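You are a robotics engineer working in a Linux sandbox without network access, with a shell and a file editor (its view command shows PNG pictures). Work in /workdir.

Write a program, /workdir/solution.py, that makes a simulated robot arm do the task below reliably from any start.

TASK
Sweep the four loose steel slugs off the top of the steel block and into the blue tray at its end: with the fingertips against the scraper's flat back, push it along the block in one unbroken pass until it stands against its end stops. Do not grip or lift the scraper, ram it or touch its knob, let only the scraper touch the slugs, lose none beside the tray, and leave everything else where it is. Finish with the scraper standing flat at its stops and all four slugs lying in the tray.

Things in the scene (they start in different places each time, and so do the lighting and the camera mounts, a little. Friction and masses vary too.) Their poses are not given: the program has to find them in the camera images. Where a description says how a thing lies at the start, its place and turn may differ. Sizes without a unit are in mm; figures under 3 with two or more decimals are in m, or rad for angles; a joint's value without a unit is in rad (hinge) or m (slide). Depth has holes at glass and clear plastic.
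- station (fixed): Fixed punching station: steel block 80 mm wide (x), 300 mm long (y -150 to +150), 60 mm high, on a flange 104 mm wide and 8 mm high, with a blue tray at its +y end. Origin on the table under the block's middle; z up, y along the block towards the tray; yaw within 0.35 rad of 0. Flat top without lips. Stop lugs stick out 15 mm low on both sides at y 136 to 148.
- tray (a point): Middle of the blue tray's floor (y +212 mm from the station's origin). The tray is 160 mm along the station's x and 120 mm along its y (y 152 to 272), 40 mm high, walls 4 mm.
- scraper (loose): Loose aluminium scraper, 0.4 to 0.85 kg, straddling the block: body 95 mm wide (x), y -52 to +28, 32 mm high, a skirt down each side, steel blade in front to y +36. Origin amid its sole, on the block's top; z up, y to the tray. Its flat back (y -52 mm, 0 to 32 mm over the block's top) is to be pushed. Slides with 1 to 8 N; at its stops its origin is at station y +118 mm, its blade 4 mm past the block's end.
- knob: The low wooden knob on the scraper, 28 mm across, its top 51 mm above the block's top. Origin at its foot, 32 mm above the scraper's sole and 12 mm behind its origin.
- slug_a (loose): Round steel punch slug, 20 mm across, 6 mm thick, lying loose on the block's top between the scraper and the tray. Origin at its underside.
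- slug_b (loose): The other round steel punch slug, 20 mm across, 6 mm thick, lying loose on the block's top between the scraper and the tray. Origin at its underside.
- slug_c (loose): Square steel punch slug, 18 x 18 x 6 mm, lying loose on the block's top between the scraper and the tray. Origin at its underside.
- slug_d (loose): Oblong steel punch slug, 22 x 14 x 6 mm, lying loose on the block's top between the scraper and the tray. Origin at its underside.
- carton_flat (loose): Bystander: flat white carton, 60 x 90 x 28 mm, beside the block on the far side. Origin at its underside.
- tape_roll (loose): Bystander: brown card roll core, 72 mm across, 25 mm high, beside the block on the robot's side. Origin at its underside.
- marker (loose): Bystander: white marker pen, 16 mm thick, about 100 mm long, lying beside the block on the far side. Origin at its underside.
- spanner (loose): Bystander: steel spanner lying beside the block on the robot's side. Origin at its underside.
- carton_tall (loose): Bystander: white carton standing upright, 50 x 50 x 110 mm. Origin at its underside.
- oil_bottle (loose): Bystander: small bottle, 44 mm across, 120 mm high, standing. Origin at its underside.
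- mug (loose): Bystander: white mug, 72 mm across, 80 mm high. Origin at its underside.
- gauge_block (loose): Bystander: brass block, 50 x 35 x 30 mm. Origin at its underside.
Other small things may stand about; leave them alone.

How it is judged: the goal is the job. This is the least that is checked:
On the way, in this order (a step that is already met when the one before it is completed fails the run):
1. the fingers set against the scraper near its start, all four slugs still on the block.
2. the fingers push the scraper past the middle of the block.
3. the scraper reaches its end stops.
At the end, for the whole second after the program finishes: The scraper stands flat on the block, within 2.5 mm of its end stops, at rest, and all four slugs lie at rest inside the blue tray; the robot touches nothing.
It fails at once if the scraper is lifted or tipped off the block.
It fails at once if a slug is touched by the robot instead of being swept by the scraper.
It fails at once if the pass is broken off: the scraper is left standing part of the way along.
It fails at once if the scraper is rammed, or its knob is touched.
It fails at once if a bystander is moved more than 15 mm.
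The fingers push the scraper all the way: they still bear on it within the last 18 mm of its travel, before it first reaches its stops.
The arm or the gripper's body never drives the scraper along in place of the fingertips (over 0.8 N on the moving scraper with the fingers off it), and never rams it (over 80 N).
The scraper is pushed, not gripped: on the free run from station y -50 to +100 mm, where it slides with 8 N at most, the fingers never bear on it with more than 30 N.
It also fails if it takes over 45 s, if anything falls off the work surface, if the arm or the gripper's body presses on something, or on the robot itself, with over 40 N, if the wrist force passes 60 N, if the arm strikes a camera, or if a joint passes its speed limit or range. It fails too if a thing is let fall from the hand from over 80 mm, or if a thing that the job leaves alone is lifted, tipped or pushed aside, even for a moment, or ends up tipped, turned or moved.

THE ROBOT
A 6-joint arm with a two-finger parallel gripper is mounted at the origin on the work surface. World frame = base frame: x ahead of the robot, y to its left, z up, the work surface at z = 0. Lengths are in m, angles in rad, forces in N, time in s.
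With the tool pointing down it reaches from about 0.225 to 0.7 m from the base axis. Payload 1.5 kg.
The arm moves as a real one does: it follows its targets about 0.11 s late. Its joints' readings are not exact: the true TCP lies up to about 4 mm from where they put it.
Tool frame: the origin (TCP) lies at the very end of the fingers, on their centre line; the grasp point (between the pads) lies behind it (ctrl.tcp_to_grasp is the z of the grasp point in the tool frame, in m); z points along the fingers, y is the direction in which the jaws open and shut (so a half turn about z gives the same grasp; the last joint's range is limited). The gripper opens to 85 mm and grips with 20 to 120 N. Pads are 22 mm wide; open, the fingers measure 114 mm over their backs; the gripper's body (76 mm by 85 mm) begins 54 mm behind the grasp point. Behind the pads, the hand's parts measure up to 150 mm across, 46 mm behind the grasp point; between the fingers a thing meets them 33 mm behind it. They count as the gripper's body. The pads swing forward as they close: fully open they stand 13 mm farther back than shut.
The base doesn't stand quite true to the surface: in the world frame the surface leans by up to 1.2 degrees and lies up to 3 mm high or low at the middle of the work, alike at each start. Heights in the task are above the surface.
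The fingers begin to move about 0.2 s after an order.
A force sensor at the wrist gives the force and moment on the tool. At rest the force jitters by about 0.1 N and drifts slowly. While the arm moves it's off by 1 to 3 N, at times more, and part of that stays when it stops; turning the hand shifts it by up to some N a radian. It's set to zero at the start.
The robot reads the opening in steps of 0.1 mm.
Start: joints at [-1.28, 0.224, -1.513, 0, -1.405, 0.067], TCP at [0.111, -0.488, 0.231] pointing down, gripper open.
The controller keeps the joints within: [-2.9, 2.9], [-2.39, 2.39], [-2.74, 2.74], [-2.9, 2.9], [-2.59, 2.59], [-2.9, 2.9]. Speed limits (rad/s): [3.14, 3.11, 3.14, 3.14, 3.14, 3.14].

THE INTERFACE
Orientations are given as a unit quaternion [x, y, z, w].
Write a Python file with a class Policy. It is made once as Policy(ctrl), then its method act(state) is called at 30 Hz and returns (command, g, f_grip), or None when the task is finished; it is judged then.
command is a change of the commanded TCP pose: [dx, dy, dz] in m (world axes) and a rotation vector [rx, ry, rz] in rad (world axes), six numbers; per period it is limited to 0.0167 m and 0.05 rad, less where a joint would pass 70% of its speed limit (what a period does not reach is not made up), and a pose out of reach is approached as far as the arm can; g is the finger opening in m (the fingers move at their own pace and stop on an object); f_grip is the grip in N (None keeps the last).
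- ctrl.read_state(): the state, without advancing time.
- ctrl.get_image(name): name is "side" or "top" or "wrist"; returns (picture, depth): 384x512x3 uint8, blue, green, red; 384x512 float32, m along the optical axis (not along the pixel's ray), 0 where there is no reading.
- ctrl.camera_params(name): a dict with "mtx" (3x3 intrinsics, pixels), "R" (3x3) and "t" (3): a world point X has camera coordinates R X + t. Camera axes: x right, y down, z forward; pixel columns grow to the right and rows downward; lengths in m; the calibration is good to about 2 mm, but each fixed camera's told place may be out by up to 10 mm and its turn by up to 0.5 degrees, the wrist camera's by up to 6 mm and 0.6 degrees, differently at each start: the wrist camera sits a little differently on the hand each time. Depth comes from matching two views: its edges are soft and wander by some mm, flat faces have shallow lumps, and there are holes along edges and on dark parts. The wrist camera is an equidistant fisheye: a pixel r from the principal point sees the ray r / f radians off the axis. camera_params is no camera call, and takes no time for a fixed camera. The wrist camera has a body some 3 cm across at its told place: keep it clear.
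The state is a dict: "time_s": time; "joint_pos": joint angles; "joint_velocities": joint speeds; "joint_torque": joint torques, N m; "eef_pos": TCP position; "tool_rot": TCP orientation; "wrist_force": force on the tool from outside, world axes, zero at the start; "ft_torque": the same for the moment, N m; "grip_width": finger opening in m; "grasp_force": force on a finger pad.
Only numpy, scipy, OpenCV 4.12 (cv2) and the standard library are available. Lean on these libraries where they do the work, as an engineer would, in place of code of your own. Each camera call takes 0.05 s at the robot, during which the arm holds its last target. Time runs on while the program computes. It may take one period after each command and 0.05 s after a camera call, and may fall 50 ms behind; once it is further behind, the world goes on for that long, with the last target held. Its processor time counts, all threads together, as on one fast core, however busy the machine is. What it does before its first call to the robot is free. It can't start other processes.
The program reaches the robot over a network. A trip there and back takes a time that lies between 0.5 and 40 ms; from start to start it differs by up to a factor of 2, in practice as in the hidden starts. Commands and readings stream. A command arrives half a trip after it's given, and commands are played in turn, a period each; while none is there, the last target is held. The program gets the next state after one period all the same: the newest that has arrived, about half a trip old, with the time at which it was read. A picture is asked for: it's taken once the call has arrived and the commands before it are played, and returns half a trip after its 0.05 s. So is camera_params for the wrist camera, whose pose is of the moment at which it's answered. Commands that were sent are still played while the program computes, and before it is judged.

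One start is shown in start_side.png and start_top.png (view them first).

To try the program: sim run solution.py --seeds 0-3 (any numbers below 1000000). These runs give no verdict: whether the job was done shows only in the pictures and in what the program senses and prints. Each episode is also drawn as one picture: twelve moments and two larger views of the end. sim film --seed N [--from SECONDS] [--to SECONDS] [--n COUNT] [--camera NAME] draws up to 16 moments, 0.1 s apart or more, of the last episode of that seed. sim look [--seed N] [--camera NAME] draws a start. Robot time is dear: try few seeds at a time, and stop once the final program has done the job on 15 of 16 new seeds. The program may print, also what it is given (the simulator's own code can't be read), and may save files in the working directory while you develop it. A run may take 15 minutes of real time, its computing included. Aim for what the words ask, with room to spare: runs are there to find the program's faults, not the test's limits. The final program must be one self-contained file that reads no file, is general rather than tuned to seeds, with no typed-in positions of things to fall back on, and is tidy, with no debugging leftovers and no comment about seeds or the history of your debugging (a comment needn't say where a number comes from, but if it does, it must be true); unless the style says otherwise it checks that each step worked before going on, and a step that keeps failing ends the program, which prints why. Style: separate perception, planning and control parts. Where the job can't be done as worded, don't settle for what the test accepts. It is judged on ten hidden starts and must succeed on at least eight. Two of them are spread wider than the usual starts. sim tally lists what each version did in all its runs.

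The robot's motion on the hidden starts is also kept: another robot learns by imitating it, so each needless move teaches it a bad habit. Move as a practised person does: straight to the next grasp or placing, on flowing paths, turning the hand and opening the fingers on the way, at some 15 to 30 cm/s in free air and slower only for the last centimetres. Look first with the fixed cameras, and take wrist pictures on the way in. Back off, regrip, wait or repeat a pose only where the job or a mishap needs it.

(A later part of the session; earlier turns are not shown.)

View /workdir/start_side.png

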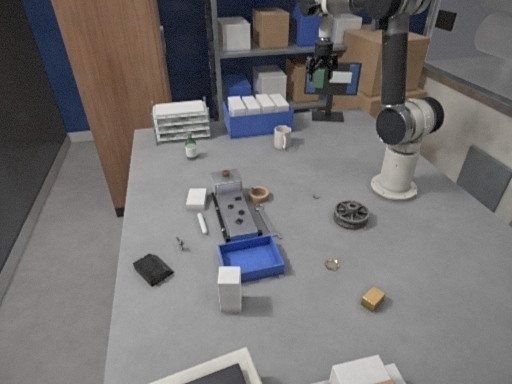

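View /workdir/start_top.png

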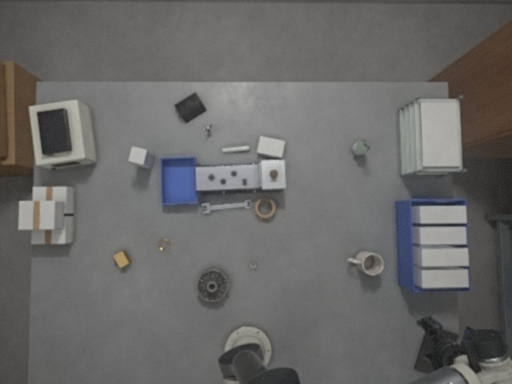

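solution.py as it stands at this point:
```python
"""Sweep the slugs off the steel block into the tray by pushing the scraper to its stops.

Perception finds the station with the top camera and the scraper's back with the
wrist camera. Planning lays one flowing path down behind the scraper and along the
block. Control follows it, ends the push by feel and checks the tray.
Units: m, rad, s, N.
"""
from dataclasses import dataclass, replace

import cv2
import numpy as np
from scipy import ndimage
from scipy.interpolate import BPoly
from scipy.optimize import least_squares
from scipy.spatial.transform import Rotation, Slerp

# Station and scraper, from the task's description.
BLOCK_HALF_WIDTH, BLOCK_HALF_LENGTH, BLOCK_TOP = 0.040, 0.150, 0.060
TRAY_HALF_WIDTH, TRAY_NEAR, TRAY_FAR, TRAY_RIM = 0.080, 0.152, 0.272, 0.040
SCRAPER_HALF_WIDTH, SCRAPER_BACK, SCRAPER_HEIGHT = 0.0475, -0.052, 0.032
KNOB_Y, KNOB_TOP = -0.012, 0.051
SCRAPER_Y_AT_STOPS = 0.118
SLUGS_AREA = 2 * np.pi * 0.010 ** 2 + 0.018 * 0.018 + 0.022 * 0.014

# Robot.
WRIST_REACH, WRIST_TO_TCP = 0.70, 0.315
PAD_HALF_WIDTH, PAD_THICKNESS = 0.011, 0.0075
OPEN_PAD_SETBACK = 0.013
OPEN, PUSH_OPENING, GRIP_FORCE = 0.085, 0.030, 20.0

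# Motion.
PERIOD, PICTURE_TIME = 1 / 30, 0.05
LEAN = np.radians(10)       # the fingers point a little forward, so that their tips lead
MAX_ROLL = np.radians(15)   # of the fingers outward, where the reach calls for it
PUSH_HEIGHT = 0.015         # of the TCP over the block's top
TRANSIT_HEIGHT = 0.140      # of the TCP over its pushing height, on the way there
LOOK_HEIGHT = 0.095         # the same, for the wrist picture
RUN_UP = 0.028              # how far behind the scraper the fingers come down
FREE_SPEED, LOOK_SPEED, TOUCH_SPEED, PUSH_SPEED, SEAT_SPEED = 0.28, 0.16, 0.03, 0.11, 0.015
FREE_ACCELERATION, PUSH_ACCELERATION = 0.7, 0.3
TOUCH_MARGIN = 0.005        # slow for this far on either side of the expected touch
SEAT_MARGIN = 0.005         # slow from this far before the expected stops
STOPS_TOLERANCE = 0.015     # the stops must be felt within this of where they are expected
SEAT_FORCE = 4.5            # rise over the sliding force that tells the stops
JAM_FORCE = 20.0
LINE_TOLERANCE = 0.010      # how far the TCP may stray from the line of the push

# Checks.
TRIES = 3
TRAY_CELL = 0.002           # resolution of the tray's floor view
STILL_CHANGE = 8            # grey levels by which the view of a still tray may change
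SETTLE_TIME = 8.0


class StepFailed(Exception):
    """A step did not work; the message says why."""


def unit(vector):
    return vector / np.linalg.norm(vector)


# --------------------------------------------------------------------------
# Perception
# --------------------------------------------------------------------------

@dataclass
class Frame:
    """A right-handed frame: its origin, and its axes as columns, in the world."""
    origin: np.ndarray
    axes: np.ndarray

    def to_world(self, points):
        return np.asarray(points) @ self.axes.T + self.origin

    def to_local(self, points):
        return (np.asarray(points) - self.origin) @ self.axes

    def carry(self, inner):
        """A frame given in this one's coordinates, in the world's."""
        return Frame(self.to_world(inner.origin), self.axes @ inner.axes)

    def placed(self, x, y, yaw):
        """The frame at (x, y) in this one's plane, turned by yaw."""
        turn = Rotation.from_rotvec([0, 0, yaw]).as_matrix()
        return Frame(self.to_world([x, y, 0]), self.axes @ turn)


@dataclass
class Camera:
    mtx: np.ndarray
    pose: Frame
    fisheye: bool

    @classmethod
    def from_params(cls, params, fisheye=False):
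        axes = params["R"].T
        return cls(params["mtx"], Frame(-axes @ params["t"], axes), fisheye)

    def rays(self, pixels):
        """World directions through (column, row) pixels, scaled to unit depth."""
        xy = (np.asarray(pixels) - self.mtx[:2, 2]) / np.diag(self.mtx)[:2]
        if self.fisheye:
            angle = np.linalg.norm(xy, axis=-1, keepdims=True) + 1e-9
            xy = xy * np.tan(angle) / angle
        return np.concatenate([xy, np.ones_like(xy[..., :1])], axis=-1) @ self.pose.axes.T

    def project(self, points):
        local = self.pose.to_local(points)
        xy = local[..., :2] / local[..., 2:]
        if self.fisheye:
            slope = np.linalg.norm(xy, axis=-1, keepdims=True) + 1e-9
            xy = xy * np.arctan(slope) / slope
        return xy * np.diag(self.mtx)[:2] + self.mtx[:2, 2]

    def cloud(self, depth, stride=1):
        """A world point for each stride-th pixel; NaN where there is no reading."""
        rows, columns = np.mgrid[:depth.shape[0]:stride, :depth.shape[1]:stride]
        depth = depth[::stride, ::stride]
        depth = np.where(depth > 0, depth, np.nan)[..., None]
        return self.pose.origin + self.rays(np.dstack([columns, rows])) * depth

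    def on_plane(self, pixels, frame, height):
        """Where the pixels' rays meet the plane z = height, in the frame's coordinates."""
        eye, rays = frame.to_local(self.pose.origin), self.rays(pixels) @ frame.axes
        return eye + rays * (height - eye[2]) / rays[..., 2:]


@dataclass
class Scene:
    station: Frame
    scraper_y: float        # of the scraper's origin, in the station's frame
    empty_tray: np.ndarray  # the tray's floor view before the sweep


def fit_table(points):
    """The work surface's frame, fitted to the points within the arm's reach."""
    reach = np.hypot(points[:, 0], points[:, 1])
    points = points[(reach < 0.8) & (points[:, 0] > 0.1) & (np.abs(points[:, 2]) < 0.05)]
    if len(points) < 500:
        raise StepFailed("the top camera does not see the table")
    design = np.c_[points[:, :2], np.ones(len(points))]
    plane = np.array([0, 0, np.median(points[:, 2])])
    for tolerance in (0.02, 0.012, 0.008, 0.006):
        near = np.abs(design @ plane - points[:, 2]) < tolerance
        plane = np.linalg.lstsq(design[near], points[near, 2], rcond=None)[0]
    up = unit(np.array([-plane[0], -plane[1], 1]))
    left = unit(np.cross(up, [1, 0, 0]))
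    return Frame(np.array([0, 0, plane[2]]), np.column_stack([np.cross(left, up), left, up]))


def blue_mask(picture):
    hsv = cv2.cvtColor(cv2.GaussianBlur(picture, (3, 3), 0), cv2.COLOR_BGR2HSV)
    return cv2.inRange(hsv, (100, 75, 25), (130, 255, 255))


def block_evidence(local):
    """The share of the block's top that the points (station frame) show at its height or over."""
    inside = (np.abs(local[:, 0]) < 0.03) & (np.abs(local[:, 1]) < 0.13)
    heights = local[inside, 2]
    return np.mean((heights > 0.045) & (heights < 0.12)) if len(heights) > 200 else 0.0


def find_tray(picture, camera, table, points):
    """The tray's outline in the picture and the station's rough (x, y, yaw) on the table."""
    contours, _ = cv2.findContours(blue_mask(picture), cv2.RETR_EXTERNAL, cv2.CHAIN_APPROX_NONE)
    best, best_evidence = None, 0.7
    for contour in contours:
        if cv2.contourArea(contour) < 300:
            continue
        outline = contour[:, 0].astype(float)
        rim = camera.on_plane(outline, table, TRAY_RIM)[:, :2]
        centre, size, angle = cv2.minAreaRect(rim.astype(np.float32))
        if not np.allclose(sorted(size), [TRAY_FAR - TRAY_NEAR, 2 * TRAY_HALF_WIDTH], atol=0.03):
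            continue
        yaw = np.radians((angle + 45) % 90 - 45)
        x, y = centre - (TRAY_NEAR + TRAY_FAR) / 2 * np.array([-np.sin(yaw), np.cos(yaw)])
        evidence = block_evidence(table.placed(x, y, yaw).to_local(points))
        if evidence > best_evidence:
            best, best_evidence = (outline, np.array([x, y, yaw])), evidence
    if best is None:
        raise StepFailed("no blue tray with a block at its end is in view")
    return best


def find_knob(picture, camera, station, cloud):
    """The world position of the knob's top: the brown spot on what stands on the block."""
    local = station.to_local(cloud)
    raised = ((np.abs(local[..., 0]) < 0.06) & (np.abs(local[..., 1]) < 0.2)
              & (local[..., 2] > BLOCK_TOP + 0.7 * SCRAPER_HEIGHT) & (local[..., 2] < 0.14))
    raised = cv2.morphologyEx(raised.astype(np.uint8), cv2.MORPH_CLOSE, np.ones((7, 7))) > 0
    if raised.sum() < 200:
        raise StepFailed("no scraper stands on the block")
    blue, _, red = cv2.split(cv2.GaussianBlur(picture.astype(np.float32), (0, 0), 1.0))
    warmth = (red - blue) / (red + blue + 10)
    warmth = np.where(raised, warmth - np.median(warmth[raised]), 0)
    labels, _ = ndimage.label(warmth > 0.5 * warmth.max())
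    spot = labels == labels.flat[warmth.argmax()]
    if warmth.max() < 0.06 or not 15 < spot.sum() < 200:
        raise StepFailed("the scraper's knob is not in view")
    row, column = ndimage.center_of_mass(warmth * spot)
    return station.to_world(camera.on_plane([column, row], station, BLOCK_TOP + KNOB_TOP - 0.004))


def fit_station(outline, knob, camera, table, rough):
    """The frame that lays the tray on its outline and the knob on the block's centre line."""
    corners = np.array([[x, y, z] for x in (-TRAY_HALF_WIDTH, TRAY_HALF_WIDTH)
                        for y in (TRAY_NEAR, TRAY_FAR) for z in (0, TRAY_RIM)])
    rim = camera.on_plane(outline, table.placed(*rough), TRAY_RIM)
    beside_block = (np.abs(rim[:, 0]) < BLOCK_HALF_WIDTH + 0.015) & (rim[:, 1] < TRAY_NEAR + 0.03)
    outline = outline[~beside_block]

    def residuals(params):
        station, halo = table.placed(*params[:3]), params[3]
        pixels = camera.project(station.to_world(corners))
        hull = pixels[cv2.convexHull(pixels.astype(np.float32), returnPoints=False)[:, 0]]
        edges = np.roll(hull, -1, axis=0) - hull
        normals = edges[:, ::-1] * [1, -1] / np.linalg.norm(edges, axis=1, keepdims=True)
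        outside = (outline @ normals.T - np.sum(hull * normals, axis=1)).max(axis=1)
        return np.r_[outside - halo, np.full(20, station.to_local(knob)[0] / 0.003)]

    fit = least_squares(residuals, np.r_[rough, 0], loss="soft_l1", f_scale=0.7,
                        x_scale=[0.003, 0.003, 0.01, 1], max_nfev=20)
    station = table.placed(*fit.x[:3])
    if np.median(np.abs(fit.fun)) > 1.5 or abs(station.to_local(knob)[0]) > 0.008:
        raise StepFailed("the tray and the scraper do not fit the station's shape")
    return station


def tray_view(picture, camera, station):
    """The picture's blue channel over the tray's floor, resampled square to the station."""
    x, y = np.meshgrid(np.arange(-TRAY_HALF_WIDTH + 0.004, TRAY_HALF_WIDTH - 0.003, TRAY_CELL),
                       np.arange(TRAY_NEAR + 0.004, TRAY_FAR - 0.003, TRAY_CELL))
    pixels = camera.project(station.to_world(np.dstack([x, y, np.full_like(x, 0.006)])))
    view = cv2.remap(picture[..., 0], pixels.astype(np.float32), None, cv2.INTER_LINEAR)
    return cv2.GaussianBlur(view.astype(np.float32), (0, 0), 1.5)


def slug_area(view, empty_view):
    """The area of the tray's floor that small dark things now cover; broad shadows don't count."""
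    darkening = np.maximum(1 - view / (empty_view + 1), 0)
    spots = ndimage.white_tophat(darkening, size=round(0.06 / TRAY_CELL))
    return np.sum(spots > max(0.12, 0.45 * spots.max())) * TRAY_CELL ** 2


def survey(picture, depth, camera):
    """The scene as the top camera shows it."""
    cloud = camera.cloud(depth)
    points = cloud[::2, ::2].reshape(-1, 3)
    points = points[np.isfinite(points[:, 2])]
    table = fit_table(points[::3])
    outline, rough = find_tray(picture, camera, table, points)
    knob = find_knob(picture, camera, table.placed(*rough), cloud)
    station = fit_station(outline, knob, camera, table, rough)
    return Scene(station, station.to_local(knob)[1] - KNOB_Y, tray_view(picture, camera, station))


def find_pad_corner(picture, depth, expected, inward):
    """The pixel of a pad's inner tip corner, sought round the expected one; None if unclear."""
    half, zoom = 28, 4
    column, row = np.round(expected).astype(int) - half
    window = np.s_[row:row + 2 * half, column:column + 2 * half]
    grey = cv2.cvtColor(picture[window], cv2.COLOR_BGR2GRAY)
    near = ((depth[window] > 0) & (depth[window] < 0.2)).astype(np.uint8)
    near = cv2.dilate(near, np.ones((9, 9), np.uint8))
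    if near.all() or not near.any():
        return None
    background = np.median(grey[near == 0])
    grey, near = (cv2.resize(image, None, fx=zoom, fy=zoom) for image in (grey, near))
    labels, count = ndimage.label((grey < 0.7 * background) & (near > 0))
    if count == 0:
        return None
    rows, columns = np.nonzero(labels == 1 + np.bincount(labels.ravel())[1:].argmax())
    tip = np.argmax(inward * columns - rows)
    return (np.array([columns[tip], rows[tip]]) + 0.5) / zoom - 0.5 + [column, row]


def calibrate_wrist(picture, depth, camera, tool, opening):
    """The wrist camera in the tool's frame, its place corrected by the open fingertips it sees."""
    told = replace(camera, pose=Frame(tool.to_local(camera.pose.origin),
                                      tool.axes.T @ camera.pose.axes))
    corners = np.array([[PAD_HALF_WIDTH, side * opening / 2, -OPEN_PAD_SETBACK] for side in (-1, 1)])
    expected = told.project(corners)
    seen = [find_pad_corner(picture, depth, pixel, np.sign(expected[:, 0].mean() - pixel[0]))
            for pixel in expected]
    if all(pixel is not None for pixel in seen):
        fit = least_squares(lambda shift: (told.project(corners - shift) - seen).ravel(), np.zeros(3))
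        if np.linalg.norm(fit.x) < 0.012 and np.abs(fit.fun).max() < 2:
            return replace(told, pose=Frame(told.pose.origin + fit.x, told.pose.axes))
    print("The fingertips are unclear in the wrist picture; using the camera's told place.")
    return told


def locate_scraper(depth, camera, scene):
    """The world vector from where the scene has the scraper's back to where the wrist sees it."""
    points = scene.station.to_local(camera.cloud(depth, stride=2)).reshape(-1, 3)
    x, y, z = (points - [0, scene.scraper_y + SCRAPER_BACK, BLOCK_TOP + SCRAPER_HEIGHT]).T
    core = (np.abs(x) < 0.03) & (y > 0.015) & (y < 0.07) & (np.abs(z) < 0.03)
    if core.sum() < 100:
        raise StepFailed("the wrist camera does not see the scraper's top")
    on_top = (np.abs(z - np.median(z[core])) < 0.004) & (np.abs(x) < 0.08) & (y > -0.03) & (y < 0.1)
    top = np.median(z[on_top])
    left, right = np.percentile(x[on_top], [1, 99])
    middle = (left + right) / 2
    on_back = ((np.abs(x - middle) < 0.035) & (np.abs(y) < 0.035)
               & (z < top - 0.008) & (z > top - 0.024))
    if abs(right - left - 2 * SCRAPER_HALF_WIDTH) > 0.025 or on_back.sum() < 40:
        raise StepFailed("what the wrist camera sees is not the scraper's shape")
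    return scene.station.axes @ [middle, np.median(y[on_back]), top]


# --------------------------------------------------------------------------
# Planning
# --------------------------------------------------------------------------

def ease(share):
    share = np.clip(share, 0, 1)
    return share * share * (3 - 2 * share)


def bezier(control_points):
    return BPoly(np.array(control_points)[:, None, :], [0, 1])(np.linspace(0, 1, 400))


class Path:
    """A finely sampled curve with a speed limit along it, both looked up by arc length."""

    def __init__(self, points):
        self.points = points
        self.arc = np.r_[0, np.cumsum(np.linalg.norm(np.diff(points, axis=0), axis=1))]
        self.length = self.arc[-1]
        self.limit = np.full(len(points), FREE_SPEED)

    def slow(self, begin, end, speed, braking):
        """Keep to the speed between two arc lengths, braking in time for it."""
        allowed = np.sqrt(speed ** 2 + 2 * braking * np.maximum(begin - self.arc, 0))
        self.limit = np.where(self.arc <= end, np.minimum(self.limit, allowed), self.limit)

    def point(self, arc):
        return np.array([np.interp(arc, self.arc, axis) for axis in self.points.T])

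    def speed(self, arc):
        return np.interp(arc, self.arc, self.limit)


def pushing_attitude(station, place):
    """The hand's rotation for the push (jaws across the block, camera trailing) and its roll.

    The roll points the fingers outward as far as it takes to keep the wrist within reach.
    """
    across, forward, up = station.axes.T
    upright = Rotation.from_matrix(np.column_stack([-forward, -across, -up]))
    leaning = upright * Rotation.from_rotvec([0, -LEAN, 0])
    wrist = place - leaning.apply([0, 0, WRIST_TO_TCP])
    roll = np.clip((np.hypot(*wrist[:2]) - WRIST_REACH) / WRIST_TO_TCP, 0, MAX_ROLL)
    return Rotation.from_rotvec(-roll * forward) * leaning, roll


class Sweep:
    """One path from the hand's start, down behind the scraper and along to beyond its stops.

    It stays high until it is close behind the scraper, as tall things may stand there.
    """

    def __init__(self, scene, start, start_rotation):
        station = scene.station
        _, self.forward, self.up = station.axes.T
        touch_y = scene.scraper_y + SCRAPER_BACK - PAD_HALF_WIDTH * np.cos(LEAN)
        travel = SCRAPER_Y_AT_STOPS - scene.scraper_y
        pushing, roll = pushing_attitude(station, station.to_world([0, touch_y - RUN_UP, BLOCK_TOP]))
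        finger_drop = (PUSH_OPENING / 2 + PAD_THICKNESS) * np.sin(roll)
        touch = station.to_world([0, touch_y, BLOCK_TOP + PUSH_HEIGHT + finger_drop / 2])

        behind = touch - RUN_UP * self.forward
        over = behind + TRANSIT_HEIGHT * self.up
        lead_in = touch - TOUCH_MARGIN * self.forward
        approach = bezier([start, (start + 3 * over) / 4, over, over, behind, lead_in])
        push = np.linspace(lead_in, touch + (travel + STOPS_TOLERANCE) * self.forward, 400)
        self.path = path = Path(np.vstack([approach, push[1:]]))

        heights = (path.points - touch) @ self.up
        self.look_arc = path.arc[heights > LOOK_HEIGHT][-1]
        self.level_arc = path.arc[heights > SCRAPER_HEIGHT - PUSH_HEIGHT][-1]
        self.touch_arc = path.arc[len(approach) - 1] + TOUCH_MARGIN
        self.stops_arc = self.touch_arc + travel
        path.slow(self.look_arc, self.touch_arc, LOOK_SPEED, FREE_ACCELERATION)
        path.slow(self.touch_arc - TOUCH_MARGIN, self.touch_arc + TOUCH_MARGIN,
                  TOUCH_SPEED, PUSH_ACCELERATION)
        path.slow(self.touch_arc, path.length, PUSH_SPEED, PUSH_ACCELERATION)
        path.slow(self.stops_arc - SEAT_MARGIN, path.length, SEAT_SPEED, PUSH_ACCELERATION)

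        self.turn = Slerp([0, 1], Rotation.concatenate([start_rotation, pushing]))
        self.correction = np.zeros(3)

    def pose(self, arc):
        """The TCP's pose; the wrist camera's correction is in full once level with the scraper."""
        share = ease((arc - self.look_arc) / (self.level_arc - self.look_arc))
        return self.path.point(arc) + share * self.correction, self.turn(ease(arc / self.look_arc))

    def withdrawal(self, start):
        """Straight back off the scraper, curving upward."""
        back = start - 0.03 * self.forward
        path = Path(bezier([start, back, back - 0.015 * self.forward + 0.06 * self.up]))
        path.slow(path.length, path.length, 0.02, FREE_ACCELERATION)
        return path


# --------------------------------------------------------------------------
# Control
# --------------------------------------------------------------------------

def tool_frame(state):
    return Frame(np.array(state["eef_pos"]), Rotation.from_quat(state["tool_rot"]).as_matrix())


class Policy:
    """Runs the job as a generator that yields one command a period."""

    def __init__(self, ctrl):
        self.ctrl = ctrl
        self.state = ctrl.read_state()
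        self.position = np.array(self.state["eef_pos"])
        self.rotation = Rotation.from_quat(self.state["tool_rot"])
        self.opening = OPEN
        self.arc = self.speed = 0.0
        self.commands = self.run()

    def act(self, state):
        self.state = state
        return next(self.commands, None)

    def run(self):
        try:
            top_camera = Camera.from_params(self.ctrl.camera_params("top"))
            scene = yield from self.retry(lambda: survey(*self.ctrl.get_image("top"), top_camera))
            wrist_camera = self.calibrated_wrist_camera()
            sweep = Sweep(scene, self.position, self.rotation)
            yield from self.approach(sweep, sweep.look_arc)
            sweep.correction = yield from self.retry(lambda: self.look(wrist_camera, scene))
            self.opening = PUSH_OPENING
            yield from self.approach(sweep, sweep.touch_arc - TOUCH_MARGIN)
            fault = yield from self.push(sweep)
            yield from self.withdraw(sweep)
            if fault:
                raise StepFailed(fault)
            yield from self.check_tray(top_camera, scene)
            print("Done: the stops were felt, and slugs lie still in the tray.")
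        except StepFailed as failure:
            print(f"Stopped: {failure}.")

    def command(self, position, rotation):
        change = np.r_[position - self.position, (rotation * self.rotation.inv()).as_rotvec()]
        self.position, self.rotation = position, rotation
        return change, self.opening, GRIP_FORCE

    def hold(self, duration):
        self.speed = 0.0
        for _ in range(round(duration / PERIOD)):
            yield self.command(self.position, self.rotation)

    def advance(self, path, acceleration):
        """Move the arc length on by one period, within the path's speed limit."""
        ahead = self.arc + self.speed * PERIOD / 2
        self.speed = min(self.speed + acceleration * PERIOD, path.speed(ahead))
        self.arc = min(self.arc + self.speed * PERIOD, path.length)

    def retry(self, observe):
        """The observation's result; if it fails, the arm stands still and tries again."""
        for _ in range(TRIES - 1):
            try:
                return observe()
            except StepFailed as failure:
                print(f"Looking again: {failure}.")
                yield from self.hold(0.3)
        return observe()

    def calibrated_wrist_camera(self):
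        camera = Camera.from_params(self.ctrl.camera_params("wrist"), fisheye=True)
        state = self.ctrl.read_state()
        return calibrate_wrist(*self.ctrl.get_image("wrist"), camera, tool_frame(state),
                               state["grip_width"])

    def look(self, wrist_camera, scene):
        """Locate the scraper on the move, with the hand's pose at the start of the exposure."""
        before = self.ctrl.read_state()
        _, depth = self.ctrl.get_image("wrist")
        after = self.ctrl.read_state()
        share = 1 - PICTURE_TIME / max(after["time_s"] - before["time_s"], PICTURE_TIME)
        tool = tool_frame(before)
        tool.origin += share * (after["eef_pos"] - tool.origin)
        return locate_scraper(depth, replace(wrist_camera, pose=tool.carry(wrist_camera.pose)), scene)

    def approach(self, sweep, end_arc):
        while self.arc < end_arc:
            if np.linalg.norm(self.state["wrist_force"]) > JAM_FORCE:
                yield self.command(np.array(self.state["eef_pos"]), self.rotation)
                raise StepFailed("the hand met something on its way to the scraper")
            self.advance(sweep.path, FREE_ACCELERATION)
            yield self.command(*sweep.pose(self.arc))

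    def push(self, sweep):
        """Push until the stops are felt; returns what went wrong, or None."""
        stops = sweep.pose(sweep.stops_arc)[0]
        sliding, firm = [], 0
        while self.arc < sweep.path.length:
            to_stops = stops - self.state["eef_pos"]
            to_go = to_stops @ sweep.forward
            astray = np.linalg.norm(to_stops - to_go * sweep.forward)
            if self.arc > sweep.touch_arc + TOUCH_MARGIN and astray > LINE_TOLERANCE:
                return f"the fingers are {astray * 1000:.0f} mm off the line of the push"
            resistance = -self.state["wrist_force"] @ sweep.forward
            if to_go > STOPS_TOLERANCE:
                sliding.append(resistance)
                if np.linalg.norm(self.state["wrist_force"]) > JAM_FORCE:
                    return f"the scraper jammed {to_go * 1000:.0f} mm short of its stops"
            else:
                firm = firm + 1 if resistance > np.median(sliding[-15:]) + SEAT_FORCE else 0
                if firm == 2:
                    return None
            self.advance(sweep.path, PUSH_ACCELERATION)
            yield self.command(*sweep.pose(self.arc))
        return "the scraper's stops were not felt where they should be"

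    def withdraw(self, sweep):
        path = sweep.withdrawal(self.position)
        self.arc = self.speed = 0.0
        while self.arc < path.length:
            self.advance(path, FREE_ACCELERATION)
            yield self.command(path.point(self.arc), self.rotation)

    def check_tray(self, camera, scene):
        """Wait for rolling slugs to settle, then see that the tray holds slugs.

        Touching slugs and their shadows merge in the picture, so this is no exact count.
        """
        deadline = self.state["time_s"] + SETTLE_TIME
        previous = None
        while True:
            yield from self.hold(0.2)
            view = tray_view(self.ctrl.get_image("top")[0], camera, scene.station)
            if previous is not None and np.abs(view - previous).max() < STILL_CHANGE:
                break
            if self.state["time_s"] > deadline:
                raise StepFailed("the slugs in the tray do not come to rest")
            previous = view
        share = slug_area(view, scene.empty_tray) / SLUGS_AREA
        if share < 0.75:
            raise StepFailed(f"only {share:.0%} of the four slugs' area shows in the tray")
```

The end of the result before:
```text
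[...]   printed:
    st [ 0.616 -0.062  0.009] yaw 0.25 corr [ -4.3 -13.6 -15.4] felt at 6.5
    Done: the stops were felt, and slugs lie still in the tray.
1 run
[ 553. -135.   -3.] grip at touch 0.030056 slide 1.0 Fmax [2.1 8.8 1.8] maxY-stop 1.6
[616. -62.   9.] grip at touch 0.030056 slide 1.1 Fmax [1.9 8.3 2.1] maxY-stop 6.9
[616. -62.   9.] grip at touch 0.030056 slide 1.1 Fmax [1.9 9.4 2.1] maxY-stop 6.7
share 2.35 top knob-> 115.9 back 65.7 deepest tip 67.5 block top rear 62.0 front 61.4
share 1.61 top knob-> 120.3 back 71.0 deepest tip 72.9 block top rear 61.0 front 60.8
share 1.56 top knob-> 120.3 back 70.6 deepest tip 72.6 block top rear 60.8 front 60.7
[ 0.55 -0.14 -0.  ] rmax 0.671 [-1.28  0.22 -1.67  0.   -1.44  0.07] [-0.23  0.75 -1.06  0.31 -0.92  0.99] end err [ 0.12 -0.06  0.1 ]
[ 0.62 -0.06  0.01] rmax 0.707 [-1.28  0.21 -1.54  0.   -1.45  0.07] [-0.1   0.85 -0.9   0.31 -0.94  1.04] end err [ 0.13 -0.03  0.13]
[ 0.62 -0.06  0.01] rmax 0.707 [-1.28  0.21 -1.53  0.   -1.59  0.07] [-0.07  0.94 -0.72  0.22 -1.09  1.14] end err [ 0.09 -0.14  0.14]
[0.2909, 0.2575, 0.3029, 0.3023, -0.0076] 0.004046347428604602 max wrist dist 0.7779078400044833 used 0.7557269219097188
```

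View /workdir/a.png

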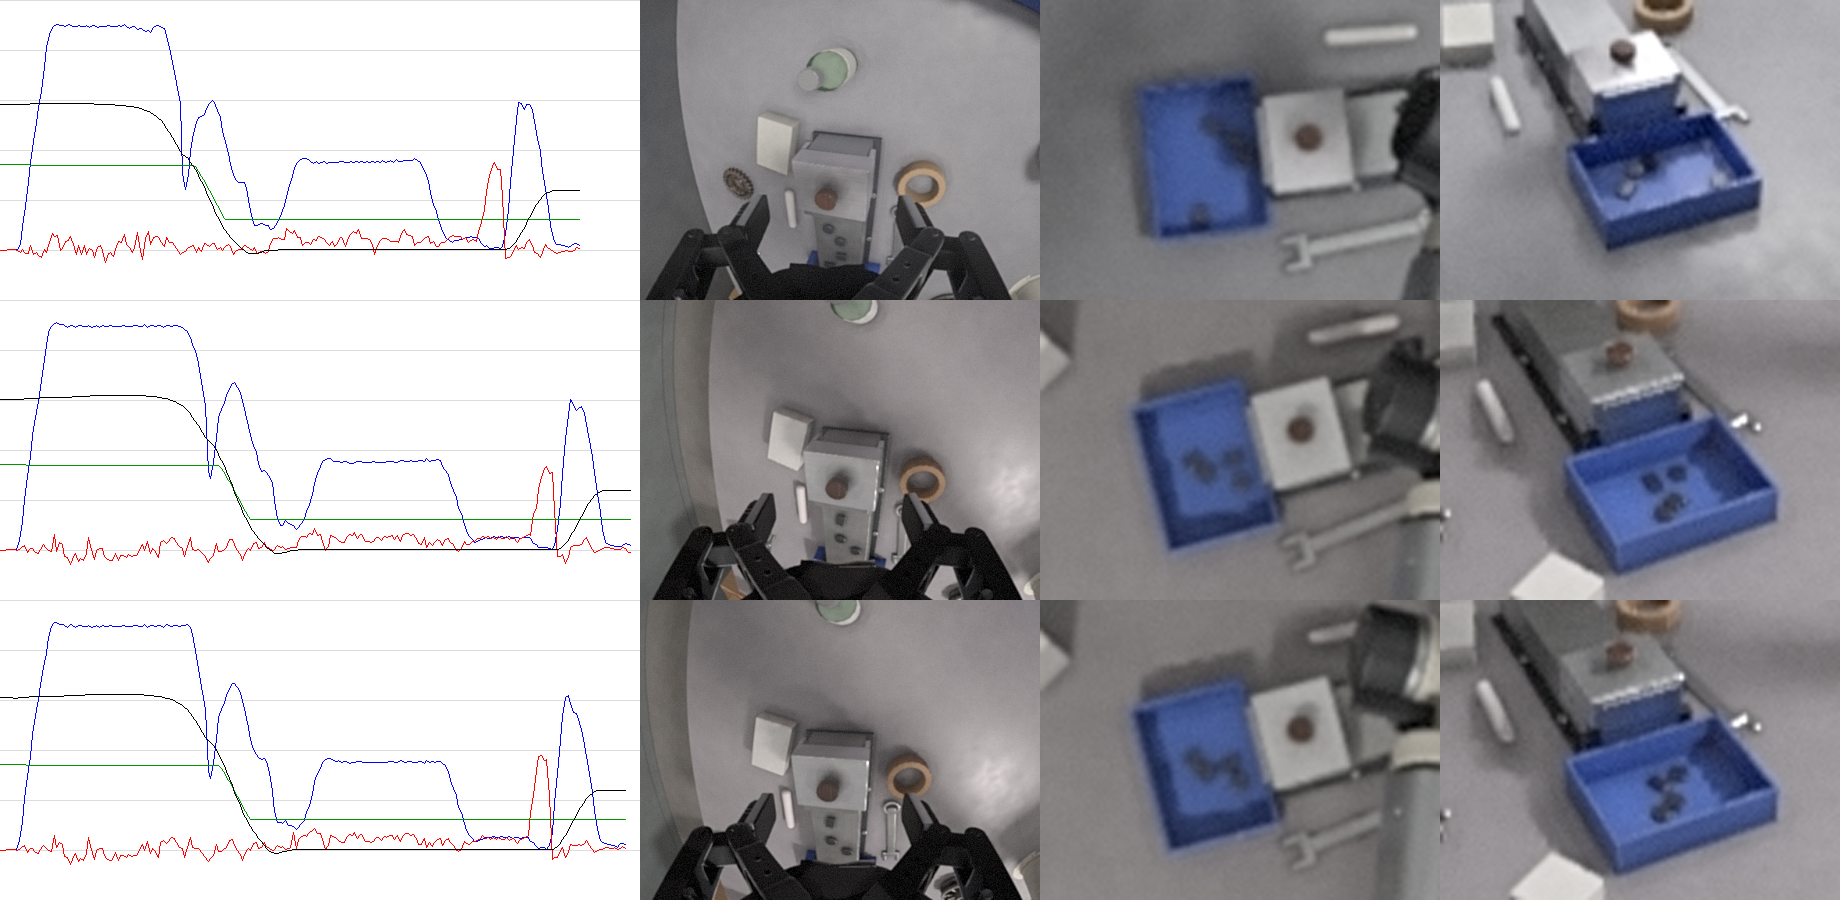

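```bash
cd /workdir; python3 - <<'E'
s=open('solution.py').read()
def rep(a,b):
    global s
    assert s.count(a)==1,a
    s=s.replace(a,b)
rep("STOPS_TOLERANCE = 0.015     # the stops must be felt within this of where they are expected\n","STOPS_EARLY = 0.012         # the stops must be felt between this far before their expected place\nSTOPS_LATE = 0.022          # and this far beyond it\n")
rep("travel + STOPS_TOLERANCE","travel + STOPS_LATE")
rep("to_go > STOPS_TOLERANCE","to_go > STOPS_EARLY")
open('solution.py','w').write(s)
E
cat solution.py; sim run solution.py --seeds 200-207 | grep -v drawn
```

```text
"""Sweep the slugs off the steel block into the tray by pushing the scraper to its stops.

Perception finds the station with the top camera and the scraper's back with the
wrist camera. Planning lays one flowing path down behind the scraper and along the
block. Control follows it, ends the push by feel and checks the tray.
Units: m, rad, s, N.
"""
from dataclasses import dataclass, replace

import cv2
import numpy as np
from scipy import ndimage
from scipy.interpolate import BPoly
from scipy.optimize import least_squares
from scipy.spatial.transform import Rotation, Slerp

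# Station and scraper, from the task's description.
BLOCK_HALF_WIDTH, BLOCK_HALF_LENGTH, BLOCK_TOP = 0.040, 0.150, 0.060
TRAY_HALF_WIDTH, TRAY_NEAR, TRAY_FAR, TRAY_RIM = 0.080, 0.152, 0.272, 0.040
SCRAPER_HALF_WIDTH, SCRAPER_BACK, SCRAPER_HEIGHT = 0.0475, -0.052, 0.032
KNOB_Y, KNOB_TOP = -0.012, 0.051
SCRAPER_Y_AT_STOPS = 0.118
SLUGS_AREA = 2 * np.pi * 0.010 ** 2 + 0.018 * 0.018 + 0.022 * 0.014

# Robot.
WRIST_REACH, WRIST_TO_TCP = 0.70, 0.315
PAD_HALF_WIDTH, PAD_THICKNESS = 0.011, 0.0075
OPEN_PAD_SETBACK = 0.013
OPEN, PUSH_OPENING, GRIP_FORCE = 0.085, 0.030, 20.0

# Motion.
PERIOD, PICTURE_TIME = 1 / 30, 0.05
LEAN = np.radians(10)       # the fingers point a little forward, so that their tips lead
MAX_ROLL = np.radians(15)   # of the fingers outward, where the reach calls for it
PUSH_HEIGHT = 0.015         # of the TCP over the block's top
TRANSIT_HEIGHT = 0.140      # of the TCP over its pushing height, on the way there
LOOK_HEIGHT = 0.095         # the same, for the wrist picture
RUN_UP = 0.028              # how far behind the scraper the fingers come down
FREE_SPEED, LOOK_SPEED, TOUCH_SPEED, PUSH_SPEED, SEAT_SPEED = 0.28, 0.16, 0.03, 0.11, 0.015
FREE_ACCELERATION, PUSH_ACCELERATION = 0.7, 0.3
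TOUCH_MARGIN = 0.005        # slow for this far on either side of the expected touch
SEAT_MARGIN = 0.005         # slow from this far before the expected stops
STOPS_EARLY = 0.012         # the stops must be felt between this far before their expected place
STOPS_LATE = 0.022          # and this far beyond it
SEAT_FORCE = 4.5            # rise over the sliding force that tells the stops
JAM_FORCE = 20.0
LINE_TOLERANCE = 0.010      # how far the TCP may stray from the line of the push

# Checks.
TRIES = 3
TRAY_CELL = 0.002           # resolution of the tray's floor view
STILL_CHANGE = 8            # grey levels by which the view of a still tray may change
SETTLE_TIME = 8.0


class StepFailed(Exception):
    """A step did not work; the message says why."""


def unit(vector):
    return vector / np.linalg.norm(vector)


# --------------------------------------------------------------------------
# Perception
# --------------------------------------------------------------------------

@dataclass
class Frame:
    """A right-handed frame: its origin, and its axes as columns, in the world."""
    origin: np.ndarray
    axes: np.ndarray

    def to_world(self, points):
        return np.asarray(points) @ self.axes.T + self.origin

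    def to_local(self, points):
        return (np.asarray(points) - self.origin) @ self.axes

    def carry(self, inner):
        """A frame given in this one's coordinates, in the world's."""
        return Frame(self.to_world(inner.origin), self.axes @ inner.axes)

    def placed(self, x, y, yaw):
        """The frame at (x, y) in this one's plane, turned by yaw."""
        turn = Rotation.from_rotvec([0, 0, yaw]).as_matrix()
        return Frame(self.to_world([x, y, 0]), self.axes @ turn)


@dataclass
class Camera:
    mtx: np.ndarray
    pose: Frame
    fisheye: bool

    @classmethod
    def from_params(cls, params, fisheye=False):
        axes = params["R"].T
        return cls(params["mtx"], Frame(-axes @ params["t"], axes), fisheye)

    def rays(self, pixels):
        """World directions through (column, row) pixels, scaled to unit depth."""
        xy = (np.asarray(pixels) - self.mtx[:2, 2]) / np.diag(self.mtx)[:2]
        if self.fisheye:
            angle = np.linalg.norm(xy, axis=-1, keepdims=True) + 1e-9
            xy = xy * np.tan(angle) / angle
        return np.concatenate([xy, np.ones_like(xy[..., :1])], axis=-1) @ self.pose.axes.T

    def project(self, points):
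        local = self.pose.to_local(points)
        xy = local[..., :2] / local[..., 2:]
        if self.fisheye:
            slope = np.linalg.norm(xy, axis=-1, keepdims=True) + 1e-9
            xy = xy * np.arctan(slope) / slope
        return xy * np.diag(self.mtx)[:2] + self.mtx[:2, 2]

    def cloud(self, depth, stride=1):
        """A world point for each stride-th pixel; NaN where there is no reading."""
        rows, columns = np.mgrid[:depth.shape[0]:stride, :depth.shape[1]:stride]
        depth = depth[::stride, ::stride]
        depth = np.where(depth > 0, depth, np.nan)[..., None]
        return self.pose.origin + self.rays(np.dstack([columns, rows])) * depth

    def on_plane(self, pixels, frame, height):
        """Where the pixels' rays meet the plane z = height, in the frame's coordinates."""
        eye, rays = frame.to_local(self.pose.origin), self.rays(pixels) @ frame.axes
        return eye + rays * (height - eye[2]) / rays[..., 2:]


@dataclass
class Scene:
    station: Frame
    scraper_y: float        # of the scraper's origin, in the station's frame
    empty_tray: np.ndarray  # the tray's floor view before the sweep


def fit_table(points):
    """The work surface's frame, fitted to the points within the arm's reach."""
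    reach = np.hypot(points[:, 0], points[:, 1])
    points = points[(reach < 0.8) & (points[:, 0] > 0.1) & (np.abs(points[:, 2]) < 0.05)]
    if len(points) < 500:
        raise StepFailed("the top camera does not see the table")
    design = np.c_[points[:, :2], np.ones(len(points))]
    plane = np.array([0, 0, np.median(points[:, 2])])
    for tolerance in (0.02, 0.012, 0.008, 0.006):
        near = np.abs(design @ plane - points[:, 2]) < tolerance
        plane = np.linalg.lstsq(design[near], points[near, 2], rcond=None)[0]
    up = unit(np.array([-plane[0], -plane[1], 1]))
    left = unit(np.cross(up, [1, 0, 0]))
    return Frame(np.array([0, 0, plane[2]]), np.column_stack([np.cross(left, up), left, up]))


def blue_mask(picture):
    hsv = cv2.cvtColor(cv2.GaussianBlur(picture, (3, 3), 0), cv2.COLOR_BGR2HSV)
    return cv2.inRange(hsv, (100, 75, 25), (130, 255, 255))


def block_evidence(local):
    """The share of the block's top that the points (station frame) show at its height or over."""
    inside = (np.abs(local[:, 0]) < 0.03) & (np.abs(local[:, 1]) < 0.13)
    heights = local[inside, 2]
    return np.mean((heights > 0.045) & (heights < 0.12)) if len(heights) > 200 else 0.0


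def find_tray(picture, camera, table, points):
    """The tray's outline in the picture and the station's rough (x, y, yaw) on the table."""
    contours, _ = cv2.findContours(blue_mask(picture), cv2.RETR_EXTERNAL, cv2.CHAIN_APPROX_NONE)
    best, best_evidence = None, 0.7
    for contour in contours:
        if cv2.contourArea(contour) < 300:
            continue
        outline = contour[:, 0].astype(float)
        rim = camera.on_plane(outline, table, TRAY_RIM)[:, :2]
        centre, size, angle = cv2.minAreaRect(rim.astype(np.float32))
        if not np.allclose(sorted(size), [TRAY_FAR - TRAY_NEAR, 2 * TRAY_HALF_WIDTH], atol=0.03):
            continue
        yaw = np.radians((angle + 45) % 90 - 45)
        x, y = centre - (TRAY_NEAR + TRAY_FAR) / 2 * np.array([-np.sin(yaw), np.cos(yaw)])
        evidence = block_evidence(table.placed(x, y, yaw).to_local(points))
        if evidence > best_evidence:
            best, best_evidence = (outline, np.array([x, y, yaw])), evidence
    if best is None:
        raise StepFailed("no blue tray with a block at its end is in view")
    return best


def find_knob(picture, camera, station, cloud):
    """The world position of the knob's top: the brown spot on what stands on the block."""
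    local = station.to_local(cloud)
    raised = ((np.abs(local[..., 0]) < 0.06) & (np.abs(local[..., 1]) < 0.2)
              & (local[..., 2] > BLOCK_TOP + 0.7 * SCRAPER_HEIGHT) & (local[..., 2] < 0.14))
    raised = cv2.morphologyEx(raised.astype(np.uint8), cv2.MORPH_CLOSE, np.ones((7, 7))) > 0
    if raised.sum() < 200:
        raise StepFailed("no scraper stands on the block")
    blue, _, red = cv2.split(cv2.GaussianBlur(picture.astype(np.float32), (0, 0), 1.0))
    warmth = (red - blue) / (red + blue + 10)
    warmth = np.where(raised, warmth - np.median(warmth[raised]), 0)
    labels, _ = ndimage.label(warmth > 0.5 * warmth.max())
    spot = labels == labels.flat[warmth.argmax()]
    if warmth.max() < 0.06 or not 15 < spot.sum() < 200:
        raise StepFailed("the scraper's knob is not in view")
    row, column = ndimage.center_of_mass(warmth * spot)
    return station.to_world(camera.on_plane([column, row], station, BLOCK_TOP + KNOB_TOP - 0.004))


def fit_station(outline, knob, camera, table, rough):
    """The frame that lays the tray on its outline and the knob on the block's centre line."""
    corners = np.array([[x, y, z] for x in (-TRAY_HALF_WIDTH, TRAY_HALF_WIDTH)
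                        for y in (TRAY_NEAR, TRAY_FAR) for z in (0, TRAY_RIM)])
    rim = camera.on_plane(outline, table.placed(*rough), TRAY_RIM)
    beside_block = (np.abs(rim[:, 0]) < BLOCK_HALF_WIDTH + 0.015) & (rim[:, 1] < TRAY_NEAR + 0.03)
    outline = outline[~beside_block]

    def residuals(params):
        station, halo = table.placed(*params[:3]), params[3]
        pixels = camera.project(station.to_world(corners))
        hull = pixels[cv2.convexHull(pixels.astype(np.float32), returnPoints=False)[:, 0]]
        edges = np.roll(hull, -1, axis=0) - hull
        normals = edges[:, ::-1] * [1, -1] / np.linalg.norm(edges, axis=1, keepdims=True)
        outside = (outline @ normals.T - np.sum(hull * normals, axis=1)).max(axis=1)
        return np.r_[outside - halo, np.full(20, station.to_local(knob)[0] / 0.003)]

    fit = least_squares(residuals, np.r_[rough, 0], loss="soft_l1", f_scale=0.7,
                        x_scale=[0.003, 0.003, 0.01, 1], max_nfev=20)
    station = table.placed(*fit.x[:3])
    if np.median(np.abs(fit.fun)) > 1.5 or abs(station.to_local(knob)[0]) > 0.008:
        raise StepFailed("the tray and the scraper do not fit the station's shape")
    return station


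def tray_view(picture, camera, station):
    """The picture's blue channel over the tray's floor, resampled square to the station."""
    x, y = np.meshgrid(np.arange(-TRAY_HALF_WIDTH + 0.004, TRAY_HALF_WIDTH - 0.003, TRAY_CELL),
                       np.arange(TRAY_NEAR + 0.004, TRAY_FAR - 0.003, TRAY_CELL))
    pixels = camera.project(station.to_world(np.dstack([x, y, np.full_like(x, 0.006)])))
    view = cv2.remap(picture[..., 0], pixels.astype(np.float32), None, cv2.INTER_LINEAR)
    return cv2.GaussianBlur(view.astype(np.float32), (0, 0), 1.5)


def slug_area(view, empty_view):
    """The area of the tray's floor that small dark things now cover; broad shadows don't count."""
    darkening = np.maximum(1 - view / (empty_view + 1), 0)
    spots = ndimage.white_tophat(darkening, size=round(0.06 / TRAY_CELL))
    return np.sum(spots > max(0.12, 0.45 * spots.max())) * TRAY_CELL ** 2


def survey(picture, depth, camera):
    """The scene as the top camera shows it."""
    cloud = camera.cloud(depth)
    points = cloud[::2, ::2].reshape(-1, 3)
    points = points[np.isfinite(points[:, 2])]
    table = fit_table(points[::3])
    outline, rough = find_tray(picture, camera, table, points)
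    knob = find_knob(picture, camera, table.placed(*rough), cloud)
    station = fit_station(outline, knob, camera, table, rough)
    return Scene(station, station.to_local(knob)[1] - KNOB_Y, tray_view(picture, camera, station))


def find_pad_corner(picture, depth, expected, inward):
    """The pixel of a pad's inner tip corner, sought round the expected one; None if unclear."""
    half, zoom = 28, 4
    column, row = np.round(expected).astype(int) - half
    window = np.s_[row:row + 2 * half, column:column + 2 * half]
    grey = cv2.cvtColor(picture[window], cv2.COLOR_BGR2GRAY)
    near = ((depth[window] > 0) & (depth[window] < 0.2)).astype(np.uint8)
    near = cv2.dilate(near, np.ones((9, 9), np.uint8))
    if near.all() or not near.any():
        return None
    background = np.median(grey[near == 0])
    grey, near = (cv2.resize(image, None, fx=zoom, fy=zoom) for image in (grey, near))
    labels, count = ndimage.label((grey < 0.7 * background) & (near > 0))
    if count == 0:
        return None
    rows, columns = np.nonzero(labels == 1 + np.bincount(labels.ravel())[1:].argmax())
    tip = np.argmax(inward * columns - rows)
    return (np.array([columns[tip], rows[tip]]) + 0.5) / zoom - 0.5 + [column, row]


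def calibrate_wrist(picture, depth, camera, tool, opening):
    """The wrist camera in the tool's frame, its place corrected by the open fingertips it sees."""
    told = replace(camera, pose=Frame(tool.to_local(camera.pose.origin),
                                      tool.axes.T @ camera.pose.axes))
    corners = np.array([[PAD_HALF_WIDTH, side * opening / 2, -OPEN_PAD_SETBACK] for side in (-1, 1)])
    expected = told.project(corners)
    seen = [find_pad_corner(picture, depth, pixel, np.sign(expected[:, 0].mean() - pixel[0]))
            for pixel in expected]
    if all(pixel is not None for pixel in seen):
        fit = least_squares(lambda shift: (told.project(corners - shift) - seen).ravel(), np.zeros(3))
        if np.linalg.norm(fit.x) < 0.012 and np.abs(fit.fun).max() < 2:
            return replace(told, pose=Frame(told.pose.origin + fit.x, told.pose.axes))
    print("The fingertips are unclear in the wrist picture; using the camera's told place.")
    return told


def locate_scraper(depth, camera, scene):
    """The world vector from where the scene has the scraper's back to where the wrist sees it."""
    points = scene.station.to_local(camera.cloud(depth, stride=2)).reshape(-1, 3)
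    x, y, z = (points - [0, scene.scraper_y + SCRAPER_BACK, BLOCK_TOP + SCRAPER_HEIGHT]).T
    core = (np.abs(x) < 0.03) & (y > 0.015) & (y < 0.07) & (np.abs(z) < 0.03)
    if core.sum() < 100:
        raise StepFailed("the wrist camera does not see the scraper's top")
    on_top = (np.abs(z - np.median(z[core])) < 0.004) & (np.abs(x) < 0.08) & (y > -0.03) & (y < 0.1)
    top = np.median(z[on_top])
    left, right = np.percentile(x[on_top], [1, 99])
    middle = (left + right) / 2
    on_back = ((np.abs(x - middle) < 0.035) & (np.abs(y) < 0.035)
               & (z < top - 0.008) & (z > top - 0.024))
    if abs(right - left - 2 * SCRAPER_HALF_WIDTH) > 0.025 or on_back.sum() < 40:
        raise StepFailed("what the wrist camera sees is not the scraper's shape")
    return scene.station.axes @ [middle, np.median(y[on_back]), top]


# --------------------------------------------------------------------------
# Planning
# --------------------------------------------------------------------------

def ease(share):
    share = np.clip(share, 0, 1)
    return share * share * (3 - 2 * share)


def bezier(control_points):
    return BPoly(np.array(control_points)[:, None, :], [0, 1])(np.linspace(0, 1, 400))


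class Path:
    """A finely sampled curve with a speed limit along it, both looked up by arc length."""

    def __init__(self, points):
        self.points = points
        self.arc = np.r_[0, np.cumsum(np.linalg.norm(np.diff(points, axis=0), axis=1))]
        self.length = self.arc[-1]
        self.limit = np.full(len(points), FREE_SPEED)

    def slow(self, begin, end, speed, braking):
        """Keep to the speed between two arc lengths, braking in time for it."""
        allowed = np.sqrt(speed ** 2 + 2 * braking * np.maximum(begin - self.arc, 0))
        self.limit = np.where(self.arc <= end, np.minimum(self.limit, allowed), self.limit)

    def point(self, arc):
        return np.array([np.interp(arc, self.arc, axis) for axis in self.points.T])

    def speed(self, arc):
        return np.interp(arc, self.arc, self.limit)


def pushing_attitude(station, place):
    """The hand's rotation for the push (jaws across the block, camera trailing) and its roll.

    The roll points the fingers outward as far as it takes to keep the wrist within reach.
    """
    across, forward, up = station.axes.T
    upright = Rotation.from_matrix(np.column_stack([-forward, -across, -up]))
    leaning = upright * Rotation.from_rotvec([0, -LEAN, 0])
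    wrist = place - leaning.apply([0, 0, WRIST_TO_TCP])
    roll = np.clip((np.hypot(*wrist[:2]) - WRIST_REACH) / WRIST_TO_TCP, 0, MAX_ROLL)
    return Rotation.from_rotvec(-roll * forward) * leaning, roll


class Sweep:
    """One path from the hand's start, down behind the scraper and along to beyond its stops.

    It stays high until it is close behind the scraper, as tall things may stand there.
    """

    def __init__(self, scene, start, start_rotation):
        station = scene.station
        _, self.forward, self.up = station.axes.T
        touch_y = scene.scraper_y + SCRAPER_BACK - PAD_HALF_WIDTH * np.cos(LEAN)
        travel = SCRAPER_Y_AT_STOPS - scene.scraper_y
        pushing, roll = pushing_attitude(station, station.to_world([0, touch_y - RUN_UP, BLOCK_TOP]))
        finger_drop = (PUSH_OPENING / 2 + PAD_THICKNESS) * np.sin(roll)
        touch = station.to_world([0, touch_y, BLOCK_TOP + PUSH_HEIGHT + finger_drop / 2])

        behind = touch - RUN_UP * self.forward
        over = behind + TRANSIT_HEIGHT * self.up
        lead_in = touch - TOUCH_MARGIN * self.forward
        approach = bezier([start, (start + 3 * over) / 4, over, over, behind, lead_in])
        push = np.linspace(lead_in, touch + (travel + STOPS_LATE) * self.forward, 400)
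        self.path = path = Path(np.vstack([approach, push[1:]]))

        heights = (path.points - touch) @ self.up
        self.look_arc = path.arc[heights > LOOK_HEIGHT][-1]
        self.level_arc = path.arc[heights > SCRAPER_HEIGHT - PUSH_HEIGHT][-1]
        self.touch_arc = path.arc[len(approach) - 1] + TOUCH_MARGIN
        self.stops_arc = self.touch_arc + travel
        path.slow(self.look_arc, self.touch_arc, LOOK_SPEED, FREE_ACCELERATION)
        path.slow(self.touch_arc - TOUCH_MARGIN, self.touch_arc + TOUCH_MARGIN,
                  TOUCH_SPEED, PUSH_ACCELERATION)
        path.slow(self.touch_arc, path.length, PUSH_SPEED, PUSH_ACCELERATION)
        path.slow(self.stops_arc - SEAT_MARGIN, path.length, SEAT_SPEED, PUSH_ACCELERATION)

        self.turn = Slerp([0, 1], Rotation.concatenate([start_rotation, pushing]))
        self.correction = np.zeros(3)

    def pose(self, arc):
        """The TCP's pose; the wrist camera's correction is in full once level with the scraper."""
        share = ease((arc - self.look_arc) / (self.level_arc - self.look_arc))
        return self.path.point(arc) + share * self.correction, self.turn(ease(arc / self.look_arc))

    def withdrawal(self, start):
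        """Straight back off the scraper, curving upward."""
        back = start - 0.03 * self.forward
        path = Path(bezier([start, back, back - 0.015 * self.forward + 0.06 * self.up]))
        path.slow(path.length, path.length, 0.02, FREE_ACCELERATION)
        return path


# --------------------------------------------------------------------------
# Control
# --------------------------------------------------------------------------

def tool_frame(state):
    return Frame(np.array(state["eef_pos"]), Rotation.from_quat(state["tool_rot"]).as_matrix())


class Policy:
    """Runs the job as a generator that yields one command a period."""

    def __init__(self, ctrl):
        self.ctrl = ctrl
        self.state = ctrl.read_state()
        self.position = np.array(self.state["eef_pos"])
        self.rotation = Rotation.from_quat(self.state["tool_rot"])
        self.opening = OPEN
        self.arc = self.speed = 0.0
        self.commands = self.run()

    def act(self, state):
        self.state = state
        return next(self.commands, None)

    def run(self):
        try:
            top_camera = Camera.from_params(self.ctrl.camera_params("top"))
            scene = yield from self.retry(lambda: survey(*self.ctrl.get_image("top"), top_camera))
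            wrist_camera = self.calibrated_wrist_camera()
            sweep = Sweep(scene, self.position, self.rotation)
            yield from self.approach(sweep, sweep.look_arc)
            sweep.correction = yield from self.retry(lambda: self.look(wrist_camera, scene))
            self.opening = PUSH_OPENING
            yield from self.approach(sweep, sweep.touch_arc - TOUCH_MARGIN)
            fault = yield from self.push(sweep)
            yield from self.withdraw(sweep)
            if fault:
                raise StepFailed(fault)
            yield from self.check_tray(top_camera, scene)
            print("Done: the stops were felt, and slugs lie still in the tray.")
        except StepFailed as failure:
            print(f"Stopped: {failure}.")

    def command(self, position, rotation):
        change = np.r_[position - self.position, (rotation * self.rotation.inv()).as_rotvec()]
        self.position, self.rotation = position, rotation
        return change, self.opening, GRIP_FORCE

    def hold(self, duration):
        self.speed = 0.0
        for _ in range(round(duration / PERIOD)):
            yield self.command(self.position, self.rotation)

    def advance(self, path, acceleration):
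        """Move the arc length on by one period, within the path's speed limit."""
        ahead = self.arc + self.speed * PERIOD / 2
        self.speed = min(self.speed + acceleration * PERIOD, path.speed(ahead))
        self.arc = min(self.arc + self.speed * PERIOD, path.length)

    def retry(self, observe):
        """The observation's result; if it fails, the arm stands still and tries again."""
        for _ in range(TRIES - 1):
            try:
                return observe()
            except StepFailed as failure:
                print(f"Looking again: {failure}.")
                yield from self.hold(0.3)
        return observe()

    def calibrated_wrist_camera(self):
        camera = Camera.from_params(self.ctrl.camera_params("wrist"), fisheye=True)
        state = self.ctrl.read_state()
        return calibrate_wrist(*self.ctrl.get_image("wrist"), camera, tool_frame(state),
                               state["grip_width"])

    def look(self, wrist_camera, scene):
        """Locate the scraper on the move, with the hand's pose at the start of the exposure."""
        before = self.ctrl.read_state()
        _, depth = self.ctrl.get_image("wrist")
        after = self.ctrl.read_state()
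        share = 1 - PICTURE_TIME / max(after["time_s"] - before["time_s"], PICTURE_TIME)
        tool = tool_frame(before)
        tool.origin += share * (after["eef_pos"] - tool.origin)
        return locate_scraper(depth, replace(wrist_camera, pose=tool.carry(wrist_camera.pose)), scene)

    def approach(self, sweep, end_arc):
        while self.arc < end_arc:
            if np.linalg.norm(self.state["wrist_force"]) > JAM_FORCE:
                yield self.command(np.array(self.state["eef_pos"]), self.rotation)
                raise StepFailed("the hand met something on its way to the scraper")
            self.advance(sweep.path, FREE_ACCELERATION)
            yield self.command(*sweep.pose(self.arc))

    def push(self, sweep):
        """Push until the stops are felt; returns what went wrong, or None."""
        stops = sweep.pose(sweep.stops_arc)[0]
        sliding, firm = [], 0
        while self.arc < sweep.path.length:
            to_stops = stops - self.state["eef_pos"]
            to_go = to_stops @ sweep.forward
            astray = np.linalg.norm(to_stops - to_go * sweep.forward)
            if self.arc > sweep.touch_arc + TOUCH_MARGIN and astray > LINE_TOLERANCE:
                return f"the fingers are {astray * 1000:.0f} mm off the line of the push"
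            resistance = -self.state["wrist_force"] @ sweep.forward
            if to_go > STOPS_EARLY:
                sliding.append(resistance)
                if np.linalg.norm(self.state["wrist_force"]) > JAM_FORCE:
                    return f"the scraper jammed {to_go * 1000:.0f} mm short of its stops"
            else:
                firm = firm + 1 if resistance > np.median(sliding[-15:]) + SEAT_FORCE else 0
                if firm == 2:
                    return None
            self.advance(sweep.path, PUSH_ACCELERATION)
            yield self.command(*sweep.pose(self.arc))
        return "the scraper's stops were not felt where they should be"

    def withdraw(self, sweep):
        path = sweep.withdrawal(self.position)
        self.arc = self.speed = 0.0
        while self.arc < path.length:
            self.advance(path, FREE_ACCELERATION)
            yield self.command(path.point(self.arc), self.rotation)

    def check_tray(self, camera, scene):
        """Wait for rolling slugs to settle, then see that the tray holds slugs.

        Touching slugs and their shadows merge in the picture, so this is no exact count.
        """
        deadline = self.state["time_s"] + SETTLE_TIME
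        previous = None
        while True:
            yield from self.hold(0.2)
            view = tray_view(self.ctrl.get_image("top")[0], camera, scene.station)
            if previous is not None and np.abs(view - previous).max() < STILL_CHANGE:
                break
            if self.state["time_s"] > deadline:
                raise StepFailed("the slugs in the tray do not come to rest")
            previous = view
        share = slug_area(view, scene.empty_tray) / SLUGS_AREA
        if share < 0.75:
            raise StepFailed(f"only {share:.0%} of the four slugs' area shows in the tray")
seed 200: ran (8.3 s)
  peaks (forces smoothed over 0.04 s; joint_speed as a share of its limit): {'wrist_N': 12.2, 'joint_speed': 0.2}
  printed:
    Done: the stops were felt, and slugs lie still in the tray.
seed 201: ran (8.44 s)
  peaks (forces smoothed over 0.04 s; joint_speed as a share of its limit): {'wrist_N': 9.76, 'joint_speed': 0.24}
  printed:
    Done: the stops were felt, and slugs lie still in the tray.
seed 202: ran (8.51 s)
  peaks (forces smoothed over 0.04 s; joint_speed as a share of its limit): {'wrist_N': 12.61, 'joint_speed': 0.2}
  printed:
    Done: the stops were felt, and slugs lie still in the tray.
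seed 203: ran (8.3 s)
  peaks (forces smoothed over 0.04 s; joint_speed as a share of its limit): {'wrist_N': 11.59, 'joint_speed': 0.3}
  printed:
    Done: the stops were felt, and slugs lie still in the tray.
seed 204: ran (8.87 s)
  peaks (forces smoothed over 0.04 s; joint_speed as a share of its limit): {'wrist_N': 8.2, 'joint_speed': 0.23}
  printed:
    Done: the stops were felt, and slugs lie still in the tray.
seed 205: ran (7.87 s)
  peaks (forces smoothed over 0.04 s; joint_speed as a share of its limit): {'wrist_N': 12.64, 'joint_speed': 0.32}
  printed:
    Done: the stops were felt, and slugs lie still in the tray.
seed 206: ran (8.54 s)
  peaks (forces smoothed over 0.04 s; joint_speed as a share of its limit): {'wrist_N': 10.19, 'joint_speed': 0.25}
  printed:
    Done: the stops were felt, and slugs lie still in the tray.
seed 207: ran (8.97 s)
  peaks (forces smoothed over 0.04 s; joint_speed as a share of its limit): {'wrist_N': 9.11, 'joint_speed': 0.27}
  printed:
    Done: the stops were felt, and slugs lie still in the tray.
8 run
```

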